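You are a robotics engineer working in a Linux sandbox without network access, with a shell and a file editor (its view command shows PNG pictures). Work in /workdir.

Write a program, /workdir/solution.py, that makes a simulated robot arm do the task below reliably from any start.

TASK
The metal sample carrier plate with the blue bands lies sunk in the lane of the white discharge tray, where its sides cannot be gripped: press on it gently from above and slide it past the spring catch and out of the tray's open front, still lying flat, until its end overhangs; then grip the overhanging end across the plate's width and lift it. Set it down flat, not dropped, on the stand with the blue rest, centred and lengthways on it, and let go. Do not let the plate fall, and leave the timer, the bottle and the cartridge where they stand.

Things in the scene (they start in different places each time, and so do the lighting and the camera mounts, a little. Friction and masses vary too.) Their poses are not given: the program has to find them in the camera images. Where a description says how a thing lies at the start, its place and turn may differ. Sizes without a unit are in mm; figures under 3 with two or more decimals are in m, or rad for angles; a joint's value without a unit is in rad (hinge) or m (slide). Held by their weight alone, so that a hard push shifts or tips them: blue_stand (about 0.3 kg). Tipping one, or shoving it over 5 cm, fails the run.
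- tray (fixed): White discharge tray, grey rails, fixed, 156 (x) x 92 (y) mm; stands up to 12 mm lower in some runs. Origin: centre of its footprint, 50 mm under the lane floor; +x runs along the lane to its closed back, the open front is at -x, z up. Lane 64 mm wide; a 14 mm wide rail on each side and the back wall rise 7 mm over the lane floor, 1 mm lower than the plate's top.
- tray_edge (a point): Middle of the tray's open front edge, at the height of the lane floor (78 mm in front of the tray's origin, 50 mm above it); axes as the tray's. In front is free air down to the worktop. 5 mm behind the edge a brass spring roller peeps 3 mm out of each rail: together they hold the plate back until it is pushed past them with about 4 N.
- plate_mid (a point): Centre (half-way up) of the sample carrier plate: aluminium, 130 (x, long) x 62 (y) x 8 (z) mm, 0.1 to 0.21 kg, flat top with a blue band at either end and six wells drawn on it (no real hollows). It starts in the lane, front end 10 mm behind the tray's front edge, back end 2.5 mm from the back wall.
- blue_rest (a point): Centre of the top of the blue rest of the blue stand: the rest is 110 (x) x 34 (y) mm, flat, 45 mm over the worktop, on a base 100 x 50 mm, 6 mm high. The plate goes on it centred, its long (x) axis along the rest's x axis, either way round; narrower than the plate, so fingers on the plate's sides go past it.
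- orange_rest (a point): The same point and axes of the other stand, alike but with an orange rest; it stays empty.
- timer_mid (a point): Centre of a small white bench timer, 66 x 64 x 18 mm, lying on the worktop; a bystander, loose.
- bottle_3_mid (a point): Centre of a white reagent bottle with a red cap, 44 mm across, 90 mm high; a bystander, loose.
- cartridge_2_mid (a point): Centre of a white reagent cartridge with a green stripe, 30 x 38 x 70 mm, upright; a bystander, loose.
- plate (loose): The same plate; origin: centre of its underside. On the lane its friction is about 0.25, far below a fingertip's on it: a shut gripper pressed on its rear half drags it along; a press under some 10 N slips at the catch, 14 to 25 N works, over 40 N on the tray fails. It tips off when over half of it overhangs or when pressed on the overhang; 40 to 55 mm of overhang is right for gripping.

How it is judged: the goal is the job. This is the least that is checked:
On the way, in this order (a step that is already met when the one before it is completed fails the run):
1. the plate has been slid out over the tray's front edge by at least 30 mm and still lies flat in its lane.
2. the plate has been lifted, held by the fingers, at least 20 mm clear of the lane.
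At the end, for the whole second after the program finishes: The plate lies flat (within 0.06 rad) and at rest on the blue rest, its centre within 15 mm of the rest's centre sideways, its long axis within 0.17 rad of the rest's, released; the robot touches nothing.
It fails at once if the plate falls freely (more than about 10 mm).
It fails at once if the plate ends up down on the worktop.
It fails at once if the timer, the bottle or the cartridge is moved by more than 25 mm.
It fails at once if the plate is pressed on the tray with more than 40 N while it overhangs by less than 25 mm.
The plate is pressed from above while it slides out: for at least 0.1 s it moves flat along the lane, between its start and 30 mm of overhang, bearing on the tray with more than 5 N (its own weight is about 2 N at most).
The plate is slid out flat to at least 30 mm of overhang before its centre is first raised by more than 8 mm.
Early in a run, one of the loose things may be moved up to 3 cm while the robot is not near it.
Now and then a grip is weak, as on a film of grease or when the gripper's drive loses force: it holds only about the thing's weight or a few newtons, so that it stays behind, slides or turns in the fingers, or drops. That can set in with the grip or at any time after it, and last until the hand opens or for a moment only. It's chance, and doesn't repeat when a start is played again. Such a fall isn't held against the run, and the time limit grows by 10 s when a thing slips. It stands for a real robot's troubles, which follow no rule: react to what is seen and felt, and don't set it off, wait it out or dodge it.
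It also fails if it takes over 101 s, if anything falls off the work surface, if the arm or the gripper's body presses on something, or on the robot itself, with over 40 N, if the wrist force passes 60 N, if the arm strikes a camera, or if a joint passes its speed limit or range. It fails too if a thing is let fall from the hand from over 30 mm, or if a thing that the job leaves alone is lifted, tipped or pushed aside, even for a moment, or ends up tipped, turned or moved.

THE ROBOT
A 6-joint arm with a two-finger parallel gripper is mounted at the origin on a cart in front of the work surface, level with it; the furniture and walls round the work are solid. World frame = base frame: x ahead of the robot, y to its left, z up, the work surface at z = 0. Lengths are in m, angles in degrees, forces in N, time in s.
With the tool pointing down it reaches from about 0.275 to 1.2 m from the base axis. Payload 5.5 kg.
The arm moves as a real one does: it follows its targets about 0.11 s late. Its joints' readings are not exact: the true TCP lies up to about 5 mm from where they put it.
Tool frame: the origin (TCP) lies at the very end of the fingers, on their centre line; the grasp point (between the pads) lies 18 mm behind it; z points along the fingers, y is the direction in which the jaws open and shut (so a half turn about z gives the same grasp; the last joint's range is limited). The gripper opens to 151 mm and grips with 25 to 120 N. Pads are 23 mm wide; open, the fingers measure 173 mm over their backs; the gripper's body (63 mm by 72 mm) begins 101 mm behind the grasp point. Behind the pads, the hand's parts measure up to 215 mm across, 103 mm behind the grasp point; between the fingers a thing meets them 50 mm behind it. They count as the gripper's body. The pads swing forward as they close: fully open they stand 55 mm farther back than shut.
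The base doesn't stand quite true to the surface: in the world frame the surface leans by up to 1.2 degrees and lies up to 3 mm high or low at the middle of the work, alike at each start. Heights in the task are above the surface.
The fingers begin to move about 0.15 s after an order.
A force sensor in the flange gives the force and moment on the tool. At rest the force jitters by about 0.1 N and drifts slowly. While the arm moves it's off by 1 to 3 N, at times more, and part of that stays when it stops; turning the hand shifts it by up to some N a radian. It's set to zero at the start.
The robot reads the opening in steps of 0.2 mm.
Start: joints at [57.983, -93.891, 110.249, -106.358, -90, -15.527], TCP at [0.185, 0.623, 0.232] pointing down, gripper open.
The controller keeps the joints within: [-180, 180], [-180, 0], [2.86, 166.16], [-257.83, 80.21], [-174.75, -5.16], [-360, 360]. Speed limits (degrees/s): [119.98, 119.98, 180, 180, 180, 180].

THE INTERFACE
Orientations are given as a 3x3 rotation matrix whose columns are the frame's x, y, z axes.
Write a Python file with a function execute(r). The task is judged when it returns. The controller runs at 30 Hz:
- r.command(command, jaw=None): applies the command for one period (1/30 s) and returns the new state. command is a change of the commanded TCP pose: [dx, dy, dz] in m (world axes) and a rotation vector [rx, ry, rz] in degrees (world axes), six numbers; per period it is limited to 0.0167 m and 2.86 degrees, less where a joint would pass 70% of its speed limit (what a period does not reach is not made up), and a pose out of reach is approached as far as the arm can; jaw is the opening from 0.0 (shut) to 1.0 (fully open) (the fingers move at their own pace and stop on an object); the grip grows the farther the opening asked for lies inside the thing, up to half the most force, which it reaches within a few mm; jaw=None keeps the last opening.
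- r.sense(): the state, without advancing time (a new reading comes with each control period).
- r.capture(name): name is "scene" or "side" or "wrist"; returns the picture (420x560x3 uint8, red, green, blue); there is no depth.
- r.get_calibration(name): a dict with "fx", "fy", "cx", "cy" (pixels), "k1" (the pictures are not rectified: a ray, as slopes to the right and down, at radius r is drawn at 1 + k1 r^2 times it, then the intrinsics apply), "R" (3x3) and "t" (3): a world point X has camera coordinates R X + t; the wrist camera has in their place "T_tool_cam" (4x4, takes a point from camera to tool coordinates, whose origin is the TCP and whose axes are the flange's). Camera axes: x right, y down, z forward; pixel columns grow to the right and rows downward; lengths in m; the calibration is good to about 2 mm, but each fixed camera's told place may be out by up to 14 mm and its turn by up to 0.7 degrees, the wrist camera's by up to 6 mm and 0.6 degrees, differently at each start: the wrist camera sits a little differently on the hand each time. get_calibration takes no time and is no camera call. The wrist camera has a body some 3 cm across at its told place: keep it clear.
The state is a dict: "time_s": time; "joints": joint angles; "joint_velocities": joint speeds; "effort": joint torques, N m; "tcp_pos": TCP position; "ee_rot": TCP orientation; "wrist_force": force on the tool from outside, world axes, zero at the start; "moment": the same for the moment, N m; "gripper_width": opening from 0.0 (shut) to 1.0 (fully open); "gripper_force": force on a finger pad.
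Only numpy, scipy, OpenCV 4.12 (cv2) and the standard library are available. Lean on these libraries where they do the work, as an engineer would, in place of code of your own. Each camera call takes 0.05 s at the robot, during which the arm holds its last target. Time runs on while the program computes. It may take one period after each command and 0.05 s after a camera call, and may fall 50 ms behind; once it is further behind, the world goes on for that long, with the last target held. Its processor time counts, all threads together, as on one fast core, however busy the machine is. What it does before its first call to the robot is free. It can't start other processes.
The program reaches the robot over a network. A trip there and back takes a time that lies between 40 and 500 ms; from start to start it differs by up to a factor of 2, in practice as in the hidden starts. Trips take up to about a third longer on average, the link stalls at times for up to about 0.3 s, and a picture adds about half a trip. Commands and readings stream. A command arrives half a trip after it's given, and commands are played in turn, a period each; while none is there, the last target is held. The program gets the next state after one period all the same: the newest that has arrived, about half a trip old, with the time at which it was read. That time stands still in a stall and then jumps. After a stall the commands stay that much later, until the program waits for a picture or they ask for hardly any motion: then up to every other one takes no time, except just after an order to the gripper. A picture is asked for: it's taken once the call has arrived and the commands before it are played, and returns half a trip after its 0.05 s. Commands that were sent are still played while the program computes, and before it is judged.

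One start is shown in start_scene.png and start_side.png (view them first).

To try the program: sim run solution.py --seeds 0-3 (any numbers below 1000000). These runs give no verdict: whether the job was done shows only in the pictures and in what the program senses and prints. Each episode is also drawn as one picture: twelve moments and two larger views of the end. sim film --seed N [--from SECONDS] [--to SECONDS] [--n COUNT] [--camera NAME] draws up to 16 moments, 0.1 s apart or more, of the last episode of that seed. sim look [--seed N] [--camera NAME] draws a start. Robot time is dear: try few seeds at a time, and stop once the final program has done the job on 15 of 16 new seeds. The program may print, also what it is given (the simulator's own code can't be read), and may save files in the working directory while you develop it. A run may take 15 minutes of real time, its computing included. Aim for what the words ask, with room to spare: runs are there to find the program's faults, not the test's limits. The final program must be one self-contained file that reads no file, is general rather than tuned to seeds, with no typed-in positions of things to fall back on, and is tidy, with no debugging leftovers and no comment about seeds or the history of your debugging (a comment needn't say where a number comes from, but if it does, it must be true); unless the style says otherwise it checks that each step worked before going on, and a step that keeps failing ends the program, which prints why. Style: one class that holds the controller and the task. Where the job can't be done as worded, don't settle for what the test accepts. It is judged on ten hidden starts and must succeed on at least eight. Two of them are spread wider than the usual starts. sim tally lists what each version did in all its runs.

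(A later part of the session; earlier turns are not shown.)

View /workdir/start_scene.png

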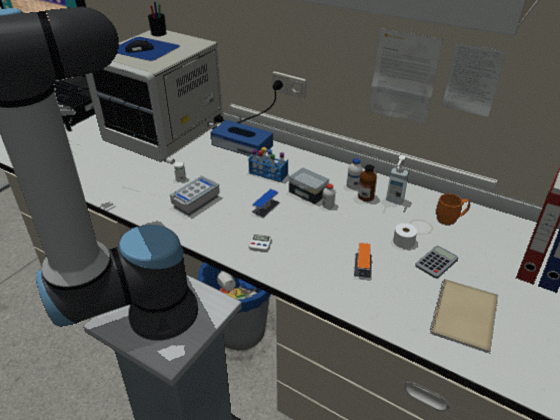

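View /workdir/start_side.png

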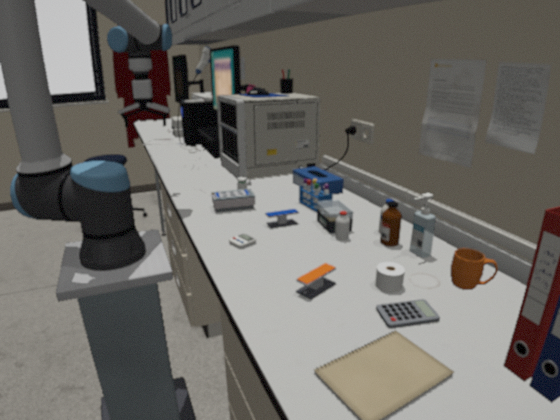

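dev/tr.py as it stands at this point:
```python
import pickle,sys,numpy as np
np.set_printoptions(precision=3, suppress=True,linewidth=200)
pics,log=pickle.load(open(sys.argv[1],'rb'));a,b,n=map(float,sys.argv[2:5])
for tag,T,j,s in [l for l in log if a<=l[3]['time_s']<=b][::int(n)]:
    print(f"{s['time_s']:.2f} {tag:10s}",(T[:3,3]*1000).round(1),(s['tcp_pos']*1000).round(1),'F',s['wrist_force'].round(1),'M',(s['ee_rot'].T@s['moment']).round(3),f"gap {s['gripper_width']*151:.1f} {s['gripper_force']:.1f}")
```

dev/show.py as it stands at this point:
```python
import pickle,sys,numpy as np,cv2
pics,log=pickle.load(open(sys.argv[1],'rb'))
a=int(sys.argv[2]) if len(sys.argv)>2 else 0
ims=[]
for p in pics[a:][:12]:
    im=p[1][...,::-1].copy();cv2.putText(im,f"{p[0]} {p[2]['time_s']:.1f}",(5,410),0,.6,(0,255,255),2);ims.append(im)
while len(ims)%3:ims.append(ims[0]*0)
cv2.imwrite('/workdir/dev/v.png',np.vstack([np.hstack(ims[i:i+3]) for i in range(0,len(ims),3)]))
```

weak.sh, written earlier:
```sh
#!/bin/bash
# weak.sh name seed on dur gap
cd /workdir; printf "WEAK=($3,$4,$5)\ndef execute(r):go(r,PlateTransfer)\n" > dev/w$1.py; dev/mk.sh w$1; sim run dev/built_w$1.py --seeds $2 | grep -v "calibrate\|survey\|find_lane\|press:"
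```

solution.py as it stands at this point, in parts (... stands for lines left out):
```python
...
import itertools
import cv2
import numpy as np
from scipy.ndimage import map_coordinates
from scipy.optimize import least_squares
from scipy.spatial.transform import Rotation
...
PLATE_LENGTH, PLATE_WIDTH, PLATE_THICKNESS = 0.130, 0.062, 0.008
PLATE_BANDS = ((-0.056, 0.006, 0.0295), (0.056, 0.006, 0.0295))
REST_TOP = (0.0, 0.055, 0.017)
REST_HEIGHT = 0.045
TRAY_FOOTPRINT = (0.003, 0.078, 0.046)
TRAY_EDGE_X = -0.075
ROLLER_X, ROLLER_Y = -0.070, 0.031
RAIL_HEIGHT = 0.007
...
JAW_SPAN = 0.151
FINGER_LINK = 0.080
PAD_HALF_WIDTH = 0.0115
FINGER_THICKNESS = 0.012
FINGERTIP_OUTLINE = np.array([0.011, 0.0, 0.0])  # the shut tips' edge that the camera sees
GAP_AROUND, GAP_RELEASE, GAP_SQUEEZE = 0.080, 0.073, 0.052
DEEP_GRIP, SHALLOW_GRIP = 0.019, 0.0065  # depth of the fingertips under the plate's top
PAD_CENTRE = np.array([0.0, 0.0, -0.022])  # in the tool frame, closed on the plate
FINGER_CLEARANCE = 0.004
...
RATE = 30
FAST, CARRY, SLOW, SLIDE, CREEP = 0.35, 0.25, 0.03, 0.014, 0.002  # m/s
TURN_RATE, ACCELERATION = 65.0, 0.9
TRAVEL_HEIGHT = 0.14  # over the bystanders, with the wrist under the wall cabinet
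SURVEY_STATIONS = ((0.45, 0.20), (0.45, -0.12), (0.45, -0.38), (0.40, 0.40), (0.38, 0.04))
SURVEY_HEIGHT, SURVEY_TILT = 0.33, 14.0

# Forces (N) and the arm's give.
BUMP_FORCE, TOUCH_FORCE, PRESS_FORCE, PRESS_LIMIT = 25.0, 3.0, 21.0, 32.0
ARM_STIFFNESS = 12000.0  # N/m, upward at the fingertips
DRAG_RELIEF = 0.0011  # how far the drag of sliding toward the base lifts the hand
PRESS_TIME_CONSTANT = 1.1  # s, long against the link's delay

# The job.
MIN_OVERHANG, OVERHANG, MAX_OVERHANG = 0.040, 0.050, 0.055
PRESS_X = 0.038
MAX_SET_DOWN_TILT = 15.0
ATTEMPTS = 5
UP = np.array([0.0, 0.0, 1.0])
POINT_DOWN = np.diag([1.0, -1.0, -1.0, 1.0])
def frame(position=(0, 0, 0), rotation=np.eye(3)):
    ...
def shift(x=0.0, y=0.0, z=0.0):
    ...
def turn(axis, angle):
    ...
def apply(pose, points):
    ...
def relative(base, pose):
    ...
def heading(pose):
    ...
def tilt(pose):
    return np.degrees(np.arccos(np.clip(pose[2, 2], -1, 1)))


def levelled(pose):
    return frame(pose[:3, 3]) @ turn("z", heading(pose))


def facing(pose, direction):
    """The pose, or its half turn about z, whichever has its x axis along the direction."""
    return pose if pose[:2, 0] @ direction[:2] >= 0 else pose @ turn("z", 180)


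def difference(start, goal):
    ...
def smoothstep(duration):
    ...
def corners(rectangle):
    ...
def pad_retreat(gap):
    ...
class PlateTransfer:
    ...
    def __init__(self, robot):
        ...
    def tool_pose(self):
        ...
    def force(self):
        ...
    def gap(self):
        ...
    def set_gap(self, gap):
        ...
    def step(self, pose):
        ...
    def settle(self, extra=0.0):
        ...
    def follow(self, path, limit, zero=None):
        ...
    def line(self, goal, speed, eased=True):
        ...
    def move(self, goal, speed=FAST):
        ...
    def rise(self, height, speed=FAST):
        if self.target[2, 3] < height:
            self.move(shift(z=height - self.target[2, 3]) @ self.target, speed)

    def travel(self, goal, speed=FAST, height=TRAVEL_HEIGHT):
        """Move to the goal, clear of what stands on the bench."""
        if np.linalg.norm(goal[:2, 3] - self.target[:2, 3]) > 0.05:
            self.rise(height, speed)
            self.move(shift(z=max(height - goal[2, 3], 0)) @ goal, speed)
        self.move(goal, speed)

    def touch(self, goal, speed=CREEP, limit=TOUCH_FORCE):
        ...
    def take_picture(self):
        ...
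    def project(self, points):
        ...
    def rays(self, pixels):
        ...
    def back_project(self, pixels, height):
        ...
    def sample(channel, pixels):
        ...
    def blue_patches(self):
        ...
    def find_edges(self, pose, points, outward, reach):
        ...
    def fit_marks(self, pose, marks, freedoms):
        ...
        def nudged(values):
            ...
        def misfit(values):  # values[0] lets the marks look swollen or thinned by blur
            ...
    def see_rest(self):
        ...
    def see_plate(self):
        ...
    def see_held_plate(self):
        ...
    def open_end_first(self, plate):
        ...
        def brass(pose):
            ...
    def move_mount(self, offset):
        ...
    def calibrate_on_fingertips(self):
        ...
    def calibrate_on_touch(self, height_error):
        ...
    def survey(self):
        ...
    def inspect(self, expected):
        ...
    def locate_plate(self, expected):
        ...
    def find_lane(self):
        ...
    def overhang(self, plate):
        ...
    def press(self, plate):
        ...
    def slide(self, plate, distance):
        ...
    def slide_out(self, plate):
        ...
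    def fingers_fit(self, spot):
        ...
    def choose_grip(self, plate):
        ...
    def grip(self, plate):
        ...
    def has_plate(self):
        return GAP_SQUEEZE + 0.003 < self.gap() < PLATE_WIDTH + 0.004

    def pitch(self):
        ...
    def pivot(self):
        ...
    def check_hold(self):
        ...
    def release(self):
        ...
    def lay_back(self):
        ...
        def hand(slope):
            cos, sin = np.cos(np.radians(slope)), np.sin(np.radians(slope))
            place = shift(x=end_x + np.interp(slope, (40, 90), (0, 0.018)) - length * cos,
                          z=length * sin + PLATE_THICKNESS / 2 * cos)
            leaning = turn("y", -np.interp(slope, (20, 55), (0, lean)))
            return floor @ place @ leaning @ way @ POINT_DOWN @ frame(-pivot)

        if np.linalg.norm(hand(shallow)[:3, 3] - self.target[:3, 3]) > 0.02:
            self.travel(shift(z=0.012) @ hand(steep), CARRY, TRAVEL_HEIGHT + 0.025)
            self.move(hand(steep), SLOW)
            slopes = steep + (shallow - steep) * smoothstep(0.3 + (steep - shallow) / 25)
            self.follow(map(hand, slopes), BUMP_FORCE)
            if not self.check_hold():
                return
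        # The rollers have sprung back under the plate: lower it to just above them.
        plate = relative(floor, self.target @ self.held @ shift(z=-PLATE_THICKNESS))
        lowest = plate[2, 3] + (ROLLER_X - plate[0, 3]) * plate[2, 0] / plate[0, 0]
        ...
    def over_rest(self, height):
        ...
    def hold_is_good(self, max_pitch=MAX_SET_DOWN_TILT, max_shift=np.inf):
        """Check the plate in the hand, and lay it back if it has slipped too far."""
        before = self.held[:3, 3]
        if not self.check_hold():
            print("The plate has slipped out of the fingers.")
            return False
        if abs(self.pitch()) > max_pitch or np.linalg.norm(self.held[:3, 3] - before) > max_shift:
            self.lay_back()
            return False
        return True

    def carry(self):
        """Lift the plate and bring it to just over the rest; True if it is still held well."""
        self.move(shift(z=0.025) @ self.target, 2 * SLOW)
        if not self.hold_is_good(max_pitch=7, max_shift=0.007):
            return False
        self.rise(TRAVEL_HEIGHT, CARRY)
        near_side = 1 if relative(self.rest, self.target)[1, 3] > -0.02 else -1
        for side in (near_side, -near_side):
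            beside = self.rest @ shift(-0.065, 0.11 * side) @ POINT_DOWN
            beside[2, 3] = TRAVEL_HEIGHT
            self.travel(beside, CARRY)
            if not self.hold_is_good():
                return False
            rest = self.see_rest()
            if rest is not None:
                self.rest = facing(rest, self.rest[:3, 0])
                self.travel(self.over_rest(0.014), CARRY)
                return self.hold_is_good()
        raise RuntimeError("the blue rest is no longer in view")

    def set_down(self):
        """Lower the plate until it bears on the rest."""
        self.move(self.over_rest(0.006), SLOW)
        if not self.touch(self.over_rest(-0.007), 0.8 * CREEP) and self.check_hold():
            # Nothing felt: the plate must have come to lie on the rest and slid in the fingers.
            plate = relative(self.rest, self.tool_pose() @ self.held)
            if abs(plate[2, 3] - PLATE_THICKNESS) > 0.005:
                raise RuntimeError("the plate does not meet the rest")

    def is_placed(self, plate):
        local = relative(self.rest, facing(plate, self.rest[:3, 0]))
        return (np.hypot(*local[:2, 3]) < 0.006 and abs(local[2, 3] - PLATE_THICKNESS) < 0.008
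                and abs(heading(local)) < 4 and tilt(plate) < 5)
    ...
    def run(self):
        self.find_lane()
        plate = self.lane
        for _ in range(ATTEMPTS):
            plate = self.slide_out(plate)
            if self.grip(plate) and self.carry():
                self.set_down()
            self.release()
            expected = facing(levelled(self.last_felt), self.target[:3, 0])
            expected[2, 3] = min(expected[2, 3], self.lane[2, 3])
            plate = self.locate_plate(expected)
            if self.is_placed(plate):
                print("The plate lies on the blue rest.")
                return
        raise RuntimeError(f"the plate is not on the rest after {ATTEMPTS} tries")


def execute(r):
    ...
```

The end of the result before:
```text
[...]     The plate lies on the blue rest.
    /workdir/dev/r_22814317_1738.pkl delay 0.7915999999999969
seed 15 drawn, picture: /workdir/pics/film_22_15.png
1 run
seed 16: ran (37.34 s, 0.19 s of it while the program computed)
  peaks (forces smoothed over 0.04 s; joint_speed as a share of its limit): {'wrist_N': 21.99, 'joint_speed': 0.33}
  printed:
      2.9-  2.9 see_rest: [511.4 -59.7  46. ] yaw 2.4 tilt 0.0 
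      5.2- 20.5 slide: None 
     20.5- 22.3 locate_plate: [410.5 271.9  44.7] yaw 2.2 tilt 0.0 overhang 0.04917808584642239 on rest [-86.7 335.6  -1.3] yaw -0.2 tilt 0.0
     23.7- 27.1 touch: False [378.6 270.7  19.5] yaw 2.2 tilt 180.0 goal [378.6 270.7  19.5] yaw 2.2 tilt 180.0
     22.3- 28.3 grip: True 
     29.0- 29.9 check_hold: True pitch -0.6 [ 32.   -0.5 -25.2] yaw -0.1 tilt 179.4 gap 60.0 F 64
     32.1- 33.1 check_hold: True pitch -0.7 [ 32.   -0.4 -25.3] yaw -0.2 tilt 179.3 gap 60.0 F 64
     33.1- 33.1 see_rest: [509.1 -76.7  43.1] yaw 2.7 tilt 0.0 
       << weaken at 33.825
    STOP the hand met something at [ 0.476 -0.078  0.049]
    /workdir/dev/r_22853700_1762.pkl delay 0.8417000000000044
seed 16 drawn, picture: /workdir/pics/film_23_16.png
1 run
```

```bash
cd /workdir; python3 dev/tr.py dev/r_22853700_1762.pkl 34.1 36 1; sim film --seed 16 --from 34.2 --to 35.7 --n 12 --camera wrist
```

```text
34.11            [476.8 -78.6 140. ] [460.1 -18.3 139.9] F [-5.2  2.9 -2.3] M [ 0.096 -0.226  0.173] gap 60.0 64.2
34.14            [476.8 -78.6 139.5] [461.9 -24.7 139.9] F [-4.5  3.4 -2.3] M [ 0.072 -0.223  0.163] gap 60.0 64.2
34.15            [476.8 -78.6 138.2] [462.3 -26.3 139.9] F [-4.1  3.2 -2.5] M [ 0.077 -0.228  0.161] gap 60.0 64.2
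34.18            [476.8 -78.6 136. ] [464.1 -32.6 139.9] F [-4.8  2.5 -2.2] M [ 0.048 -0.2    0.149] gap 60.0 64.2
34.22            [476.8 -78.6 133.1] [465.8 -38.7 139.9] F [-4.5  2.5 -2.3] M [ 0.021 -0.209  0.155] gap 60.0 64.2
34.25            [476.8 -78.6 129.6] [467.4 -44.6 139.9] F [-3.8  2.9 -2. ] M [ 0.02  -0.183  0.15 ] gap 60.0 64.2
34.28            [476.8 -78.6 125.5] [469.  -50.2 139.9] F [-4.   3.4 -2. ] M [-0.016 -0.197  0.157] gap 60.0 64.2
34.34            [476.8 -78.6 120.9] [471.4 -59.2 139.9] F [-4.6  2.4  0.3] M [-0.046 -0.163  0.154] gap 60.0 64.2
34.38            [476.8 -78.6 115.9] [472.7 -63.7 139.9] F [-3.6  1.8 -1.4] M [-0.074 -0.16   0.141] gap 60.0 64.2
34.41            [476.8 -78.6 110.5] [473.7 -67.7 139.9] F [-4.2  2.8 -0.9] M [-0.069 -0.17   0.159] gap 61.3 27.1
34.44            [476.8 -78.6 104.9] [474.7 -71.  139.9] F [-3.7  1.7 -0.8] M [-0.084 -0.115  0.157] gap 62.0 4.4
34.48            [476.8 -78.6  99. ] [475.5 -73.8 139.9] F [-3.7  1.3 -0.8] M [-0.139 -0.078  0.16 ] gap 62.0 2.3
34.49            [476.8 -78.6  93.1] [475.8 -74.9 139.9] F [-3.7  1.3 -1.3] M [-0.17  -0.029  0.163] gap 62.0 2.2
34.52            [476.8 -78.6  87.1] [476.2 -76.6 139.9] F [-3.9  2.1 -1.1] M [-0.135  0.032  0.17 ] gap 62.0 2.1
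34.56            [476.8 -78.6  81.1] [476.6 -77.6 139.8] F [-4.3  2.6 -0.7] M [-0.032  0.101  0.158] gap 62.0 2.1
34.59            [476.8 -78.6  75.3] [476.8 -78.2 139.3] F [-4.   2.9 -0.3] M [0.034 0.138 0.151] gap 62.0 2.3
34.62            [476.8 -78.6  69.7] [476.9 -78.5 138.4] F [-5.7  3.2  1.5] M [ 0.118 -0.71   0.146] gap 62.0 2.7
34.67            [476.8 -78.6  64.3] [476.9 -78.6 136.8] F [-5.3  2.8  3.2] M [ 0.194 -0.473  0.156] gap 62.0 2.5
34.71            [476.8 -78.6  59.3] [477.  -78.7 135.4] F [-5.1  2.3  4.4] M [ 0.203 -0.432  0.14 ] gap 62.0 2.5
34.74            [476.8 -78.6  54.6] [477.1 -78.8 133.1] F [-5.3  2.5  3.8] M [ 0.157 -0.456  0.149] gap 62.0 2.6
34.77            [476.8 -78.6  50.5] [477.2 -78.9 130.1] F [-5.3  3.2  3.7] M [ 0.102 -0.475  0.158] gap 62.0 2.6
34.81            [476.8 -78.6  47. ] [477.2 -78.8 126.3] F [-9.9  4.5 12.2] M [ 0.352 -1.849  0.133] gap 61.5 15.8
34.84            [476.8 -78.6  44.1] [477.6 -79.2 122.5] F [-12.1   2.9  30.6] M [ 0.285 -2.75   0.114] gap 60.4 57.8
34.88            [476.8 -78.6  42. ] [478.1 -79.5 118.3] F [-9.2  2.1 20.2] M [ 0.009 -1.58   0.138] gap 60.2 60.1
34.90            [476.8 -78.6  42.5] [478.1 -79.5 114.5] F [-8.   2.9 14.2] M [ 0.026 -1.088  0.146] gap 60.0 61.2
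34.90            [476.8 -78.6  43.8] [478.1 -79.5 114.5] F [-8.   2.9 14.2] M [ 0.026 -1.088  0.146] gap 60.0 61.2
34.90            [476.9 -78.6  46.1] [478.1 -79.5 114.5] F [-8.   2.9 14.2] M [ 0.026 -1.088  0.146] gap 60.0 61.2
34.90            [476.9 -78.6  49. ] [478.1 -79.5 114.5] F [-8.   2.9 14.2] M [ 0.026 -1.088  0.146] gap 60.0 61.2
35.03            [476.9 -78.7  52.6] [477.4 -79.   90.9] F [-6.1  1.4  5.3] M [ 0.09  -0.423  0.141] gap 59.7 62.8
35.07            [477.  -78.7  56.7] [477.3 -78.9  84.9] F [-6.8  1.3  5. ] M [ 0.09  -0.37   0.144] gap 59.5 62.9
35.10            [477.  -78.7  61.2] [477.3 -78.9  79. ] F [-6.1  2.2  3.9] M [ 0.087 -0.354  0.159] gap 59.5 63.0
35.13            [477.  -78.8  66.2] [477.2 -78.8  73.3] F [-5.6  3.   3.1] M [ 0.087 -0.319  0.147] gap 59.5 63.1
35.17            [477.1 -78.8  71.4] [477.1 -78.8  67.8] F [-5.7  3.7  2.2] M [ 0.097 -0.274  0.15 ] gap 59.5 63.1
35.20            [477.1 -78.8  76.8] [477.1 -78.7  62.6] F [-4.5  4.3  2.2] M [0.127 0.362 0.15 ] gap 59.5 63.3
35.23            [477.2 -78.9  82.3] [477.1 -78.7  58. ] F [-4.3  3.4  1.9] M [0.038 0.343 0.155] gap 59.5 63.3
35.27            [477.2 -78.9  87.7] [476.9 -78.6  54.3] F [-5.4  3.6  3. ] M [0.125 0.114 0.153] gap 59.5 63.3
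35.30            [477.3 -79.   93.1] [477.  -78.7  51.2] F [-4.3  3.   3.4] M [0.102 0.107 0.148] gap 59.5 63.3
35.33            [477.3 -79.   98.3] [477.  -78.7  48.2] F [-5.1  2.5  3.4] M [0.088 0.049 0.142] gap 59.5 63.3
35.37            [477.4 -79.  103.3] [477.  -78.7  45.7] F [-4.6  1.8  1.5] M [0.002 0.013 0.16 ] gap 59.5 63.3
35.40            [477.4 -79.1 107.8] [476.8 -78.6  44.2] F [-4.6  2.2  0.6] M [-0.093  0.075  0.194] gap 59.5 63.3
35.43            [477.5 -79.1 112. ] [476.7 -78.5  43.9] F [-3.9  2.3  0.7] M [-0.213  0.436  0.219] gap 59.5 63.3
35.44            [477.5 -79.1 115.5] [476.6 -78.5  43.9] F [-3.6  2.5  0.9] M [-0.174  0.495  0.212] gap 59.5 63.3
35.48            [477.5 -79.2 118.5] [476.7 -78.5  45. ] F [-3.3  2.8 -0.8] M [0.036 0.314 0.162] gap 59.5 63.7
35.51            [477.5 -79.2 120.7] [476.6 -78.5  46.8] F [-4.2  2.7 -3.2] M [ 0.064 -0.213  0.147] gap 59.5 64.3
35.54            [477.6 -79.2 122.1] [476.5 -78.4  49.4] F [-4.6  1.9 -2.8] M [ 0.112 -0.239  0.15 ] gap 59.5 64.3
picture: /workdir/pics/part_2_16.png
```

View /workdir/pics/part_2_16.png

```bash
cd /workdir; python3 - <<'E'
s=open('solution.py').read()
def between(a,b,new):
    global s
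    i=s.index(a);j=s.index(b,i);s=s[:i]+new+s[j:]
between("    def carry(self","    def set_down(self",'''    def carry(self):
        """Lift the plate and bring it to just over the rest; True if it is still held well."""
        self.move(shift(z=0.025) @ self.target, 2 * SLOW)
        if not self.hold_is_good(max_pitch=7, max_shift=0.007):
            return False
        side = 1 if relative(self.rest, self.target)[1, 3] > -0.02 else -1
        for _ in range(3):
            # The plate hides what lies under it, so the rest is measured from beside it.
            beside = self.rest @ shift(-0.065, 0.11 * side) @ POINT_DOWN
            self.rise(TRAVEL_HEIGHT, CARRY)
            self.move(at_height(beside, TRAVEL_HEIGHT), CARRY)
            if not self.hold_is_good():
                return False
            rest = self.see_rest()
            if rest is None:
                side = -side
                continue
            self.rest = facing(rest, self.rest[:3, 0])
            hover = self.over_rest(0.014)
            self.move(at_height(hover, TRAVEL_HEIGHT), CARRY)
            arrived = self.follow(self.line(hover, CARRY), BUMP_FORCE)
            if not self.hold_is_good():
                return False
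            if arrived:
                return True
        raise RuntimeError("the blue rest cannot be seen or reached")

''')
s=s.replace('''def facing(''','''def at_height(pose, height):
    return shift(z=height - pose[2, 3]) @ pose


def facing(''')
s=s.replace("self.move(shift(z=height - self.target[2, 3]) @ self.target, speed)","self.move(at_height(self.target, height), speed)")
s=s.replace("self.move(shift(z=max(height - goal[2, 3], 0)) @ goal, speed)","self.move(at_height(goal, max(height, goal[2, 3])), speed)")
s=s.replace("""            expected[2, 3] = min(expected[2, 3], self.lane[2, 3])
            plate = self.locate_plate(expected)""","""            plate = self.locate_plate(at_height(expected, min(expected[2, 3], self.lane[2, 3])))""")
open('solution.py','w').write(s)
E
dev/weak.sh G 16 2 0.75 0.35 0.0620; dev/weak.sh H 17 1 1.2 99 0.06202;  dev/weak.sh I 18 1 0.3 99 0.06202
```

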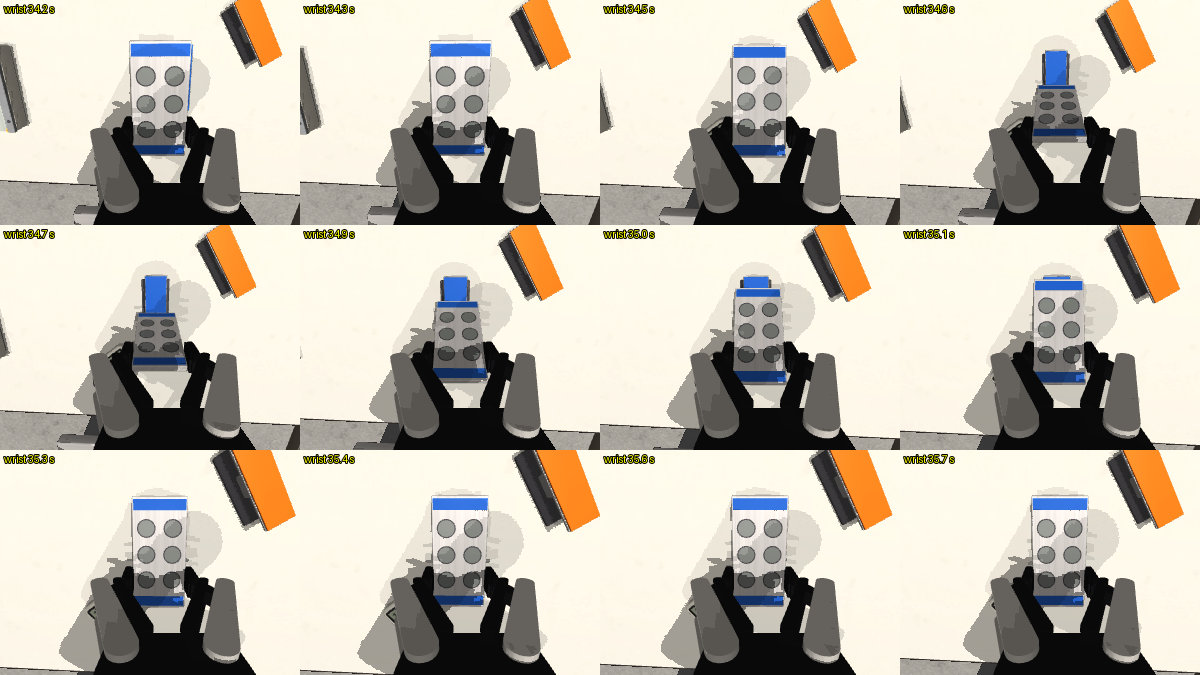

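```text
seed 16: ran (49.99 s, 0.2 s of it while the program computed)
  peaks (forces smoothed over 0.04 s; joint_speed as a share of its limit): {'wrist_N': 21.36, 'joint_speed': 0.33}
  printed:
      2.9-  2.9 see_rest: [511.4 -59.7  46. ] yaw 2.4 tilt 0.0 
      5.2- 20.7 slide: None 
     20.7- 22.3 locate_plate: [410.5 271.9  44.7] yaw 2.2 tilt 0.0 overhang 0.04917083006231465 on rest [-86.7 335.6  -1.3] yaw -0.2 tilt 0.0
     23.7- 27.1 touch: False [378.6 270.7  19.5] yaw 2.2 tilt 180.0 goal [378.6 270.7  19.5] yaw 2.2 tilt 180.0
     22.3- 28.2 grip: True 
     28.9- 29.8 check_hold: True pitch -0.6 [ 32.1  -0.4 -25.2] yaw -0.2 tilt 179.4 gap 60.0 F 64
     32.0- 32.9 check_hold: True pitch -0.7 [ 32.   -0.4 -25.3] yaw -0.2 tilt 179.3 gap 60.0 F 64
     32.9- 32.9 see_rest: [509.1 -76.7  43.1] yaw 2.7 tilt 0.0 
       << weaken at 33.6667
     35.4- 36.3 check_hold: True pitch 7.0 [ 28.   -0.3 -13.9] yaw 0.1 tilt 173.0 gap 59.5 F 64
     37.5- 38.4 check_hold: True pitch 7.0 [ 28.   -0.3 -13.9] yaw 0.1 tilt 173.0 gap 59.5 F 64
     38.4- 38.4 see_rest: [509.  -76.6  43. ] yaw 2.7 tilt 0.0 
     40.0- 41.1 check_hold: True pitch 6.8 [ 27.9  -0.3 -14. ] yaw 0.1 tilt 173.2 gap 59.5 F 64
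     41.5- 45.3 touch: True [483.  -78.3  36.3] yaw 2.8 tilt 173.2 goal [482.9 -78.2  26.8] yaw 2.8 tilt 173.2
     41.1- 45.3 set_down: None 
     45.3- 46.7 release: None 
     46.7- 48.4 locate_plate: [508.8 -77.7  53.7] yaw 2.8 tilt 0.0 overhang None on rest [-0.2 -1.  10.7] yaw 0.0 tilt 0.0
    The plate lies on the blue rest.
    /workdir/dev/r_22945997_1831.pkl delay 0.7667000000000016
seed 16 drawn, picture: /workdir/pics/film_24_16.png
1 run
seed 17: stopped at 51.03 s: the force at the wrist passed 60 N (51.03 s, 0.1 s of it while the program computed)
  peaks (forces smoothed over 0.04 s; joint_speed as a share of its limit): {'wrist_N': 60.79, 'joint_speed': 0.33}
  printed:
      3.0-  3.0 see_rest: [ 552.2 -197.2   40.7] yaw -2.3 tilt 0.0 
      5.1- 21.1 slide: None 
     21.1- 22.8 locate_plate: [448.6 167.4  50.6] yaw 3.0 tilt 0.0 overhang 0.04903314267057007 on rest [-117.9  360.2    9.9] yaw 5.3 tilt 0.0
     24.3- 27.7 touch: False [416.6 165.7  25.3] yaw 3.0 tilt 180.0 goal [416.6 165.7  25.3] yaw 3.0 tilt 180.0
     22.8- 28.9 grip: True 
     29.5- 30.6 check_hold: True pitch -0.3 [ 31.8  -0.6 -25.4] yaw -0.1 tilt 179.7 gap 60.0 F 64
       << weaken at 31.7667
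     33.0- 34.9 check_hold: True pitch 100.0 [-1.6 -0.6 10.8] yaw -179.7 tilt 80.0 gap 62.0 F 0
    The plate has slipped in the fingers (100 degrees); laying it back.
     41.3- 43.6 check_hold: True pitch 100.0 [-1.6 -0.6 10.8] yaw -179.7 tilt 80.0 gap 62.0 F 0
    /workdir/dev/r_22995208_1854.pkl delay 1.0
seed 17 drawn, picture: /workdir/pics/film_25_17.png
1 run
seed 18: stopped at 33.75 s: the force at the wrist passed 60 N (33.75 s, 0.16 s of it while the program computed)
  peaks (forces smoothed over 0.04 s; joint_speed as a share of its limit): {'wrist_N': 60.75, 'joint_speed': 0.46}
  printed:
      5.3-  5.3 see_rest: [ 568.2 -170.9   43.6] yaw 4.6 tilt 0.0 
      7.8- 23.3 slide: None 
     23.3- 24.9 locate_plate: [411.5 175.3  46.5] yaw -10.8 tilt 0.0 overhang 0.049189524583983714 on rest [-128.4  357.7    3. ] yaw -15.4 tilt 0.0
     26.3- 29.4 touch: False [380.1 181.3  21.3] yaw -10.8 tilt 180.0 goal [380.1 181.3  21.3] yaw -10.8 tilt 180.0
     24.9- 30.5 grip: True 
     31.2- 31.9 check_hold: True pitch -0.5 [ 31.8  -0.4 -25.7] yaw 0.1 tilt 179.5 gap 60.0 F 64
       << weaken at 32.2917
    /workdir/dev/r_23027448_1877.pkl delay 0.6667000000000002
seed 18 drawn, picture: /workdir/pics/film_26_18.png
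1 run
```

```bash
cd /workdir; python3 dev/tr.py dev/r_23027448_1877.pkl 32.5 36 2; sim film --seed 18 --from 32.6 --to 33.75 --n 12 --camera wrist; python3 dev/tr.py dev/r_22995208_1854.pkl 32 35 2;  python3 dev/show.py dev/r_22995208_1854.pkl 4
python3 - <<'E'
import numpy as np
q=np.radians([57.983,-93.891,110.249,-106.358,-90,-15.527])
d=[.1807,0,0,.17415,.11985,.11655];a=[0,-.6127,-.57155,0,0,0];al=[np.pi/2,0,0,np.pi/2,-np.pi/2,0]
T=np.eye(4)
for i in range(6):
    c,s,ca,sa=np.cos(q[i]),np.sin(q[i]),np.cos(al[i]),np.sin(al[i])
    T=T@np.array([[c,-s*ca,s*sa,a[i]*c],[s,c*ca,-c*sa,a[i]*s],[0,sa,ca,d[i]],[0,0,0,1]]);print(T[:3,3])
E
```

View /workdir/dev/v.png

View /workdir/pics/part_3_18.png

```text
32.50            [380.1 181.3 120.7] [379.7 181.3  48.3] F [ 4.1  1.3 -3. ] M [-0.018 -0.045  0.14 ] gap 60.0 64.2
32.67            [380.1 181.3 129.5] [379.7 181.3  64.3] F [ 3.6  1.3 -3.2] M [-0.013 -0.025  0.142] gap 60.0 64.2
32.73            [380.1 181.3 136. ] [379.8 181.3  74.3] F [ 4.8  1.7 -2.7] M [-0.034 -0.025  0.142] gap 60.0 64.2
32.79            [380.1 181.3 139.5] [379.9 181.3  84. ] F [ 4.6  2.3 -2.8] M [-0.038 -0.026  0.152] gap 60.0 64.2
32.83            [380.2 181.  140. ] [379.9 181.3  89.7] F [ 4.2  1.9 -2.2] M [-0.026 -0.017  0.135] gap 61.7 9.0
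32.89            [381.3 178.7 140. ] [380.1 181.3 101.3] F [ 3.8  1.1 -1. ] M [-0.027  0.083  0.149] gap 62.0 1.7
32.98            [383.3 174.4 140. ] [380.2 181.3 115. ] F [ 5.1  1.7 -1.7] M [-0.044  0.266  0.152] gap 62.0 1.6
33.04            [386.2 168.1 140. ] [380.2 181.3 124.5] F [ 4.3  1.1 -0.5] M [-0.022  0.057  0.154] gap 62.0 1.7
33.07            [389.9 160.1 140. ] [380.3 181.3 127.7] F [ 4.8  0.8 -0.6] M [-0.038  0.04   0.159] gap 62.0 1.6
33.12            [394.3 150.6 140. ] [380.3 181.3 133.7] F [ 4.2  1.7 -1.5] M [-0.101  0.124  0.159] gap 62.0 1.9
33.19            [399.3 139.8 140. ] [380.4 181.3 138. ] F [ 3.7  1.4 -0.8] M [-0.054  0.077  0.155] gap 62.0 1.8
33.33            [404.8 127.8 140. ] [381.3 178.8 139.9] F [ 3.9  1.9 -1.6] M [0.15  0.073 0.139] gap 62.0 2.0
33.40            [410.8 114.9 140. ] [382.7 175.6 139.9] F [ 3.4  4.9 -0.8] M [ 1.392 -0.174  0.092] gap 62.0 7.4
33.47            [417.1 101.2 140. ] [385.2 170.7 140. ] F [4.8 7.4 0.6] M [ 2.88  -0.17   0.025] gap 62.2 16.3
33.53            [423.7  86.9 140. ] [387.7 166.  140.1] F [ 3.5 15.2  6.1] M [ 6.013 -0.977 -0.032] gap 62.2 25.8
picture: /workdir/pics/part_3_18.png
32.00            [436.  100.8 140. ] [416.9 165.  139.8] F [ 2.5 -0.4 -1.6] M [ 0.173 -0.204 -0.104] gap 60.0 64.2
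32.02            [440.3  86.5 140. ] [416.9 164.6 139.8] F [ 2.5 -0.  -1.4] M [ 0.185 -0.211 -0.114] gap 60.0 64.2
32.08            [444.8  71.5 140. ] [417.7 161.8 139.9] F [ 2.5 -0.6 -0.8] M [ 0.212 -0.197 -0.099] gap 60.0 64.2
32.15            [449.4  56.1 140. ] [419.1 156.9 139.8] F [ 2.8 -0.  -1.2] M [ 0.183 -0.22  -0.12 ] gap 60.0 64.2
32.26            [454.1  40.5 140. ] [422.8 144.7 139.8] F [ 3.1 -0.2 -2.3] M [ 0.162 -0.204 -0.108] gap 60.0 64.2
32.33            [458.8  24.9 140. ] [425.7 134.9 139.8] F [ 3.  -0.3 -2.1] M [ 0.151 -0.208 -0.106] gap 60.0 64.2
32.38            [463.4   9.5 140. ] [428.2 126.6 139.8] F [ 2.3 -0.2 -1.8] M [ 0.121 -0.188 -0.096] gap 60.0 64.2
32.44            [467.8  -5.5 140. ] [431.9 114.3 139.8] F [ 3.1  0.8 -0.8] M [ 0.105 -0.209 -0.115] gap 61.3 26.6
32.51            [472.1 -19.8 140. ] [436.  101.  139.8] F [ 1.  -0.9 -0.7] M [ 0.054 -0.056 -0.097] gap 62.0 1.9
32.60            [476.2 -33.3 140. ] [442.   81.3 139.9] F [ 3.3 -1.2 -0.9] M [-0.169  0.251 -0.122] gap 62.0 2.5
32.67            [479.9 -45.6 140. ] [446.5  66.2 139.9] F [ 3.4 -0.2 -1.5] M [ 0.024 -0.074 -0.112] gap 62.0 1.9
32.72            [483.2 -56.7 140. ] [450.   54.7 139.9] F [ 2.  -0.7 -0. ] M [ 0.01  -0.129 -0.117] gap 62.0 0.0
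32.77            [486.  -66.2 140. ] [453.5  43.  140. ] F [ 3.8 -1.8  0.9] M [ 0.017 -0.138 -0.129] gap 62.0 0.0
32.83            [488.3 -74.  140. ] [458.2  27.4 140. ] F [ 3.  -1.7 -0.1] M [-0.005 -0.121 -0.135] gap 62.0 0.0
32.90            [490.1 -79.8 140. ] [462.8  12.  140. ] F [ 1.4 -0.8 -0.4] M [-0.019 -0.11  -0.121] gap 62.0 0.0
32.98            [491.2 -83.5 140. ] [467.8  -4.8 140. ] F [ 2.6 -2.   0.4] M [-0.032 -0.116 -0.114] gap 62.0 0.0
33.04 check_hold [491.6 -84.7 140. ] [472.1 -19.1 140. ] F [ 2.5 -2.3  0. ] M [-0.05  -0.084 -0.099] gap 62.0 0.0
33.14 check_hold [491.6 -84.7 140. ] [478.  -38.8 140. ] F [ 3.5 -1.1 -0.5] M [-0.074 -0.086 -0.114] gap 62.0 0.0
33.21 check_hold [491.6 -84.7 140. ] [481.4 -50.5 140. ] F [ 4.6 -1.9 -0.8] M [-0.072 -0.116 -0.132] gap 62.0 0.0
33.26 check_hold [491.6 -84.7 140. ] [483.8 -58.4 140. ] F [ 3.7 -1.2  0.3] M [-0.118 -0.102 -0.128] gap 62.0 0.0
33.99 check_hold [491.6 -84.7 140. ] [491.6 -84.7 140. ] F [ 2.7 -1.1  0.1] M [ 0.002 -0.125 -0.109] gap 62.0 0.0
34.06 check_hold [491.6 -84.7 140. ] [491.6 -84.7 140. ] F [ 2.8 -1.   0.3] M [ 0.008 -0.12  -0.115] gap 62.0 0.0
34.12 check_hold [491.6 -84.7 140. ] [491.6 -84.7 140. ] F [ 2.9 -1.  -0. ] M [ 0.004 -0.127 -0.119] gap 62.0 0.0
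34.23 check_hold [491.6 -84.7 140. ] [491.6 -84.7 140. ] F [ 2.9 -1.1  0.2] M [-0.003 -0.129 -0.11 ] gap 62.0 0.0
34.91 lay_back   [491.6 -84.7 140. ] [491.6 -84.7 140. ] F [ 2.7 -1.3  0.2] M [ 0.009 -0.126 -0.107] gap 62.0 0.0
34.98 lay_back   [491.6 -84.7 141.6] [491.6 -84.7 140. ] F [ 2.7 -1.1  0.2] M [-0.005 -0.122 -0.107] gap 62.0 0.0
[0.     0.     0.1807]
[0.02204289 0.03525271 0.7919877 ]
[-0.26871026 -0.42974253  0.6310174 ]
[-0.12105007 -0.52207178  0.6310174 ]
[-0.18459105 -0.6236915   0.6310174 ]
[-0.18459105 -0.6236915   0.5144674 ]
```

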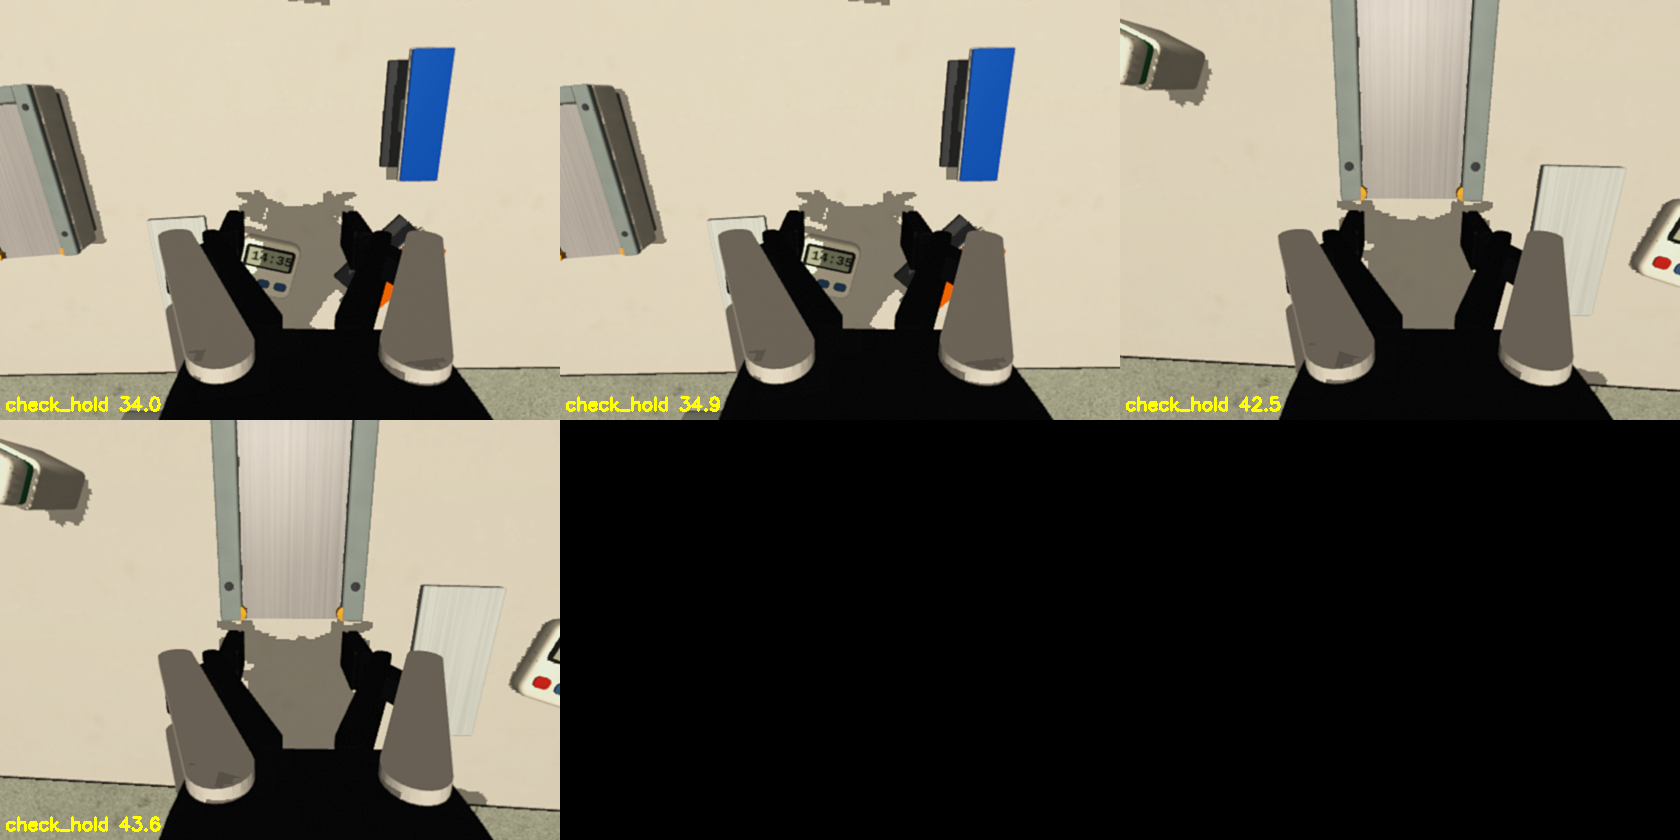

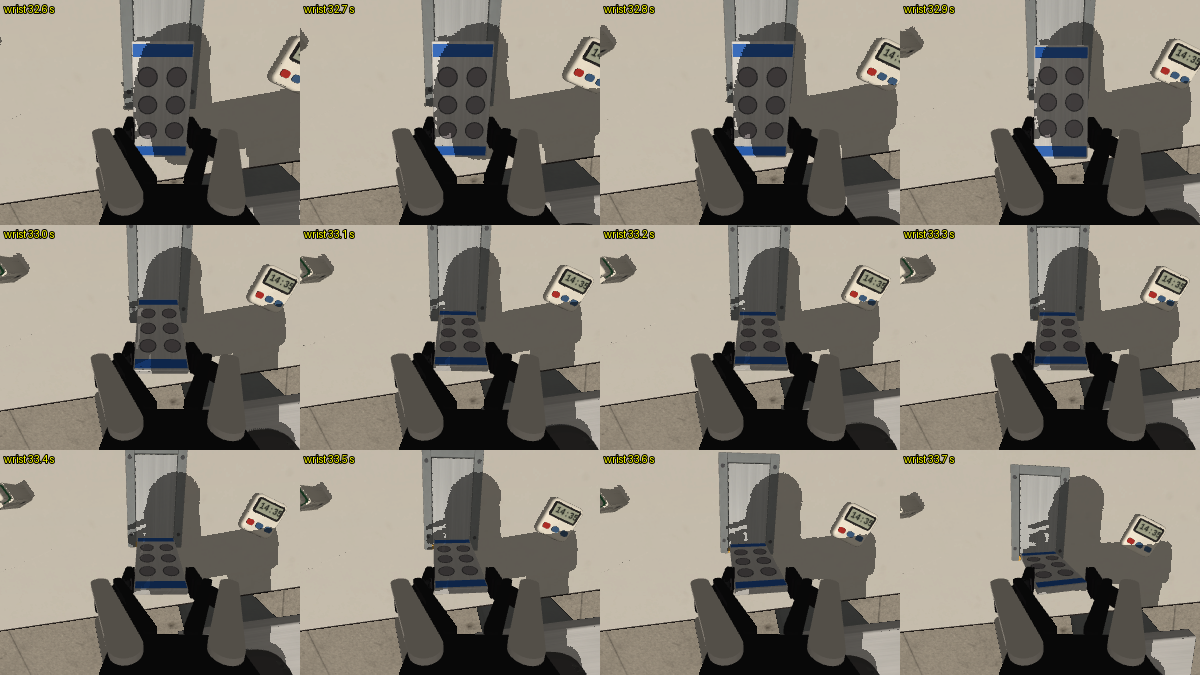

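```bash
cd /workdir; python3 - <<'E'
s=open('solution.py').read()
def rep(a,b):
    global s
    assert s.count(a)==1,a
    s=s.replace(a,b)
def between(a,b,new):
    global s
    i=s.index(a);j=s.index(b,i);s=s[:i]+new+s[j:]
rep("""        return GAP_SQUEEZE + 0.003 < self.gap() < PLATE_WIDTH + 0.004
""","""        return (GAP_SQUEEZE + 0.003 < self.gap() < PLATE_WIDTH + 0.004
                and self.state["gripper_force"] > 0.1)

    def grip_is_firm(self):
        return self.state["gripper_force"] > FIRM_GRIP
""")
rep("ARM_STIFFNESS =","FIRM_GRIP = 40.0\nARM_STIFFNESS =")
rep("""            if not self.check_hold():
                return
""","""            if not self.check_hold():
                return
            if abs(self.pitch()) > 2 * shallow:
                raise RuntimeError("the plate does not turn level in the lane")
""")
between("    def carry(self","    def set_down(self",'''    def carry_to(self, goal):
        """Move with the plate; stop short, and return False, if the grip falters."""
        was_firm = self.grip_is_firm()
        path = itertools.takewhile(lambda _: self.grip_is_firm() or not was_firm,
                                   self.line(goal, CARRY))
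        return self.follow(path, BUMP_FORCE) and np.allclose(self.target, goal)

    def carry(self):
        """Lift the plate and bring it to just over the rest; True if it is still held well."""
        self.move(shift(z=0.025) @ self.target, 2 * SLOW)
        if not self.hold_is_good(max_pitch=7, max_shift=0.007):
            return False
        side = 1 if relative(self.rest, self.target)[1, 3] > -0.02 else -1
        for _ in range(5):
            # The plate hides what lies under it, so the rest is measured from beside it.
            beside = self.rest @ shift(-0.065, 0.11 * side) @ POINT_DOWN
            arrived = (self.carry_to(at_height(self.target, TRAVEL_HEIGHT))
                       and self.carry_to(at_height(beside, TRAVEL_HEIGHT)))
            if not self.hold_is_good():
                return False
            if not arrived:
                continue
            rest = self.see_rest()
            if rest is None:
                side = -side
                continue
            self.rest = facing(rest, self.rest[:3, 0])
            hover = self.over_rest(0.014)
            arrived = (self.carry_to(at_height(hover, TRAVEL_HEIGHT))
                       and self.follow(self.line(hover, CARRY), BUMP_FORCE))
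            if not self.hold_is_good():
                return False
            if arrived:
                return True
        raise RuntimeError("the blue rest cannot be seen or reached")

''')
open('solution.py','w').write(s)
E
dev/weak.sh I 18 1 0.3 99 0.06202; dev/weak.sh J 19 1 1.6 0.2 0.0620;  dev/weak.sh K 20 2 0.1 0.3 0.06198
```

```text
seed 18: ran (66.21 s, 0.17 s of it while the program computed)
  peaks (forces smoothed over 0.04 s; joint_speed as a share of its limit): {'wrist_N': 21.78, 'joint_speed': 0.46}
  printed:
      5.3-  5.3 see_rest: [ 568.2 -170.9   43.6] yaw 4.6 tilt 0.0 
      7.8- 23.3 slide: None 
     23.3- 24.9 locate_plate: [411.5 175.3  46.5] yaw -10.7 tilt 0.0 overhang 0.049194402645162796 on rest [-128.4  357.7    3. ] yaw -15.3 tilt 0.0
     26.3- 29.4 touch: False [380.1 181.3  21.3] yaw -10.7 tilt 180.0 goal [380.1 181.3  21.3] yaw -10.7 tilt 180.0
     24.9- 30.5 grip: True 
     31.2- 31.9 check_hold: True pitch -0.5 [ 31.8  -0.4 -25.7] yaw 0.1 tilt 179.5 gap 60.0 F 64
       << weaken at 32.3
     32.8- 33.7 check_hold: True pitch 72.3 [12.1 -0.5 30.5] yaw 0.2 tilt 107.7 gap 62.0 F 2
    The plate has slipped in the fingers (72 degrees); laying it back.
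     39.4- 40.2 check_hold: False pitch 72.3 [12.1 -0.5 30.5] yaw 0.2 tilt 107.7 gap 62.0 F 0
     33.7- 40.2 lay_back: None 
     40.2- 41.7 release: None 
     41.7- 43.2 locate_plate: [312.2 184.5   3.6] yaw -17.1 tilt 0.0 overhang None on rest [-226.7  374.8  -40. ] yaw -21.7 tilt 0.0
     44.8- 48.2 touch: False [312.2 184.5  -9.2] yaw -17.1 tilt 180.0 goal [312.2 184.5  -9.2] yaw -17.1 tilt 180.0
     43.2- 49.3 grip: True 
     49.9- 50.8 check_hold: True pitch -0.9 [ -0.2  -0.5 -13.7] yaw 0.1 tilt 179.1 gap 59.3 F 64
     53.6- 54.4 check_hold: True pitch -0.8 [ -0.3  -0.5 -13.5] yaw 0.1 tilt 179.2 gap 59.3 F 64
     54.4- 54.4 see_rest: [ 574.2 -168.1   44.3] yaw 4.3 tilt 0.0 
     56.1- 56.9 check_hold: True pitch -0.8 [ -0.3  -0.5 -13.5] yaw 0.1 tilt 179.2 gap 59.3 F 64
     57.3- 61.0 touch: True [ 574.3 -168.6   41.2] yaw 4.4 tilt 179.2 goal [ 574.3 -168.5   31.8] yaw 4.4 tilt 179.2
     56.9- 61.0 set_down: None 
     61.0- 62.4 release: None 
     62.4- 64.6 locate_plate: [ 574.1 -168.9   54.5] yaw 4.3 tilt 0.0 overhang None on rest [-0.1 -0.8 10.2] yaw -0.1 tilt 0.0
    The plate lies on the blue rest.
    /workdir/dev/r_23147313_1963.pkl delay 0.6916999999999917
seed 18 drawn, picture: /workdir/pics/film_27_18.png
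1 run
seed 19: ran (79.0 s, 0.24 s of it while the program computed)
  peaks (forces smoothed over 0.04 s; joint_speed as a share of its limit): {'wrist_N': 22.76, 'joint_speed': 0.33}
  printed:
      3.1-  3.1 see_rest: [507.9 -71.6  44.5] yaw -10.0 tilt 0.0 
      5.3- 19.1 slide: None 
     19.1- 20.8 locate_plate: [477.9 307.2  45.9] yaw -11.9 tilt 0.0 overhang 0.04916279578828535 on rest [-95.2 367.8   1.4] yaw -1.9 tilt 0.0
     22.2- 25.4 touch: False [446.6 313.8  20.7] yaw -11.9 tilt 180.0 goal [446.6 313.8  20.7] yaw -11.9 tilt 180.0
     20.8- 26.4 grip: True 
     27.1- 28.0 check_hold: True pitch -0.6 [ 30.9  -0.2 -26.2] yaw 0.2 tilt 179.4 gap 60.0 F 64
       << weaken at 29.5417
     30.2- 31.1 check_hold: True pitch 69.4 [14.1 -0.3 23.5] yaw 1.2 tilt 110.6 gap 60.4 F 65
    The plate has slipped in the fingers (69 degrees); laying it back.
     37.5- 38.5 check_hold: True pitch 15.2 [ 43.   -0.2 -13. ] yaw 0.3 tilt 164.8 gap 60.0 F 63
     31.1- 39.8 lay_back: None 
     39.8- 41.5 release: None 
     41.5- 43.0 locate_plate: [489.9 303.5  53.8] yaw -12.5 tilt 4.6 overhang 0.03673701347865996 on rest [-82.8 366.3   9.3] yaw -2.5 tilt 4.6
     43.0- 54.5 slide: None 
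     54.5- 56.2 locate_plate: [478.  307.   51.7] yaw -13.2 tilt 5.6 overhang 0.04897106137511223 on rest [-95.1 367.7   7.2] yaw -3.2 tilt 5.6
     57.5- 60.6 touch: False [443.6 315.   29.8] yaw -13.2 tilt 174.4 goal [443.6 315.   29.8] yaw -13.2 tilt 174.4
     56.2- 61.7 grip: True 
     62.3- 63.2 check_hold: True pitch -1.3 [ 31.9  -0.3 -25.6] yaw 0.1 tilt 178.7 gap 60.0 F 64
     65.6- 66.5 check_hold: True pitch -1.3 [ 31.9  -0.2 -25.7] yaw 0.1 tilt 178.7 gap 60.0 F 64
     66.5- 66.5 see_rest: [528.2 -63.   44.5] yaw -9.7 tilt 0.0 
     68.2- 69.0 check_hold: True pitch -1.4 [ 31.8  -0.3 -25.8] yaw 0.1 tilt 178.6 gap 60.0 F 64
     69.5- 74.3 touch: True [496.2 -57.9  27.7] yaw -9.6 tilt 178.6 goal [496.1 -57.9  20.5] yaw -9.6 tilt 178.6
     69.0- 74.3 set_down: None 
     74.3- 75.7 release: None 
     75.7- 77.4 locate_plate: [529.2 -64.1  53.7] yaw -9.6 tilt 0.0 overhang None on rest [ 1.2 -0.9  9.2] yaw 0.0 tilt 0.0
    The plate lies on the blue rest.
    /workdir/dev/r_23219328_1986.pkl delay 0.8084000000000003
seed 19 drawn, picture: /workdir/pics/film_28_19.png
1 run
seed 20: stopped at 48.38 s: the force at the wrist passed 60 N (48.38 s, 0.17 s of it while the program computed)
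  peaks (forces smoothed over 0.04 s; joint_speed as a share of its limit): {'wrist_N': 60.33, 'joint_speed': 0.46}
  printed:
      5.7-  5.7 see_rest: [ 440.4 -347.7   42.6] yaw -16.4 tilt 0.0 
      8.5- 25.0 slide: None 
     25.0- 27.2 locate_plate: [506.1 198.5  46.9] yaw 10.9 tilt 0.0 overhang 0.04938152823248246 on rest [-91.5 542.6   4.2] yaw 27.3 tilt 0.0
     28.6- 32.4 touch: False [474.7 192.5  21.6] yaw 10.9 tilt 180.0 goal [474.7 192.5  21.6] yaw 10.9 tilt 180.0
     27.2- 33.8 grip: True 
     34.3- 35.4 check_hold: True pitch -0.4 [ 32.7  -0.5 -25. ] yaw 0.2 tilt 179.6 gap 60.0 F 64
     38.8- 39.9 check_hold: True pitch -0.4 [ 32.6  -0.5 -25. ] yaw 0.2 tilt 179.6 gap 60.0 F 64
     39.9- 39.9 see_rest: [ 444.  -345.2   43.5] yaw -16.5 tilt 0.0 
       << weaken at 40.0667
     40.8- 43.0 check_hold: True pitch 100.0 [-1.7 -0.5 12.1] yaw 178.9 tilt 80.0 gap 60.2 F 64
    The plate has slipped in the fingers (100 degrees); laying it back.
    /workdir/dev/r_23264242_2009.pkl delay 0.9833000000000013
seed 20 drawn, picture: /workdir/pics/film_29_20.png
1 run
```

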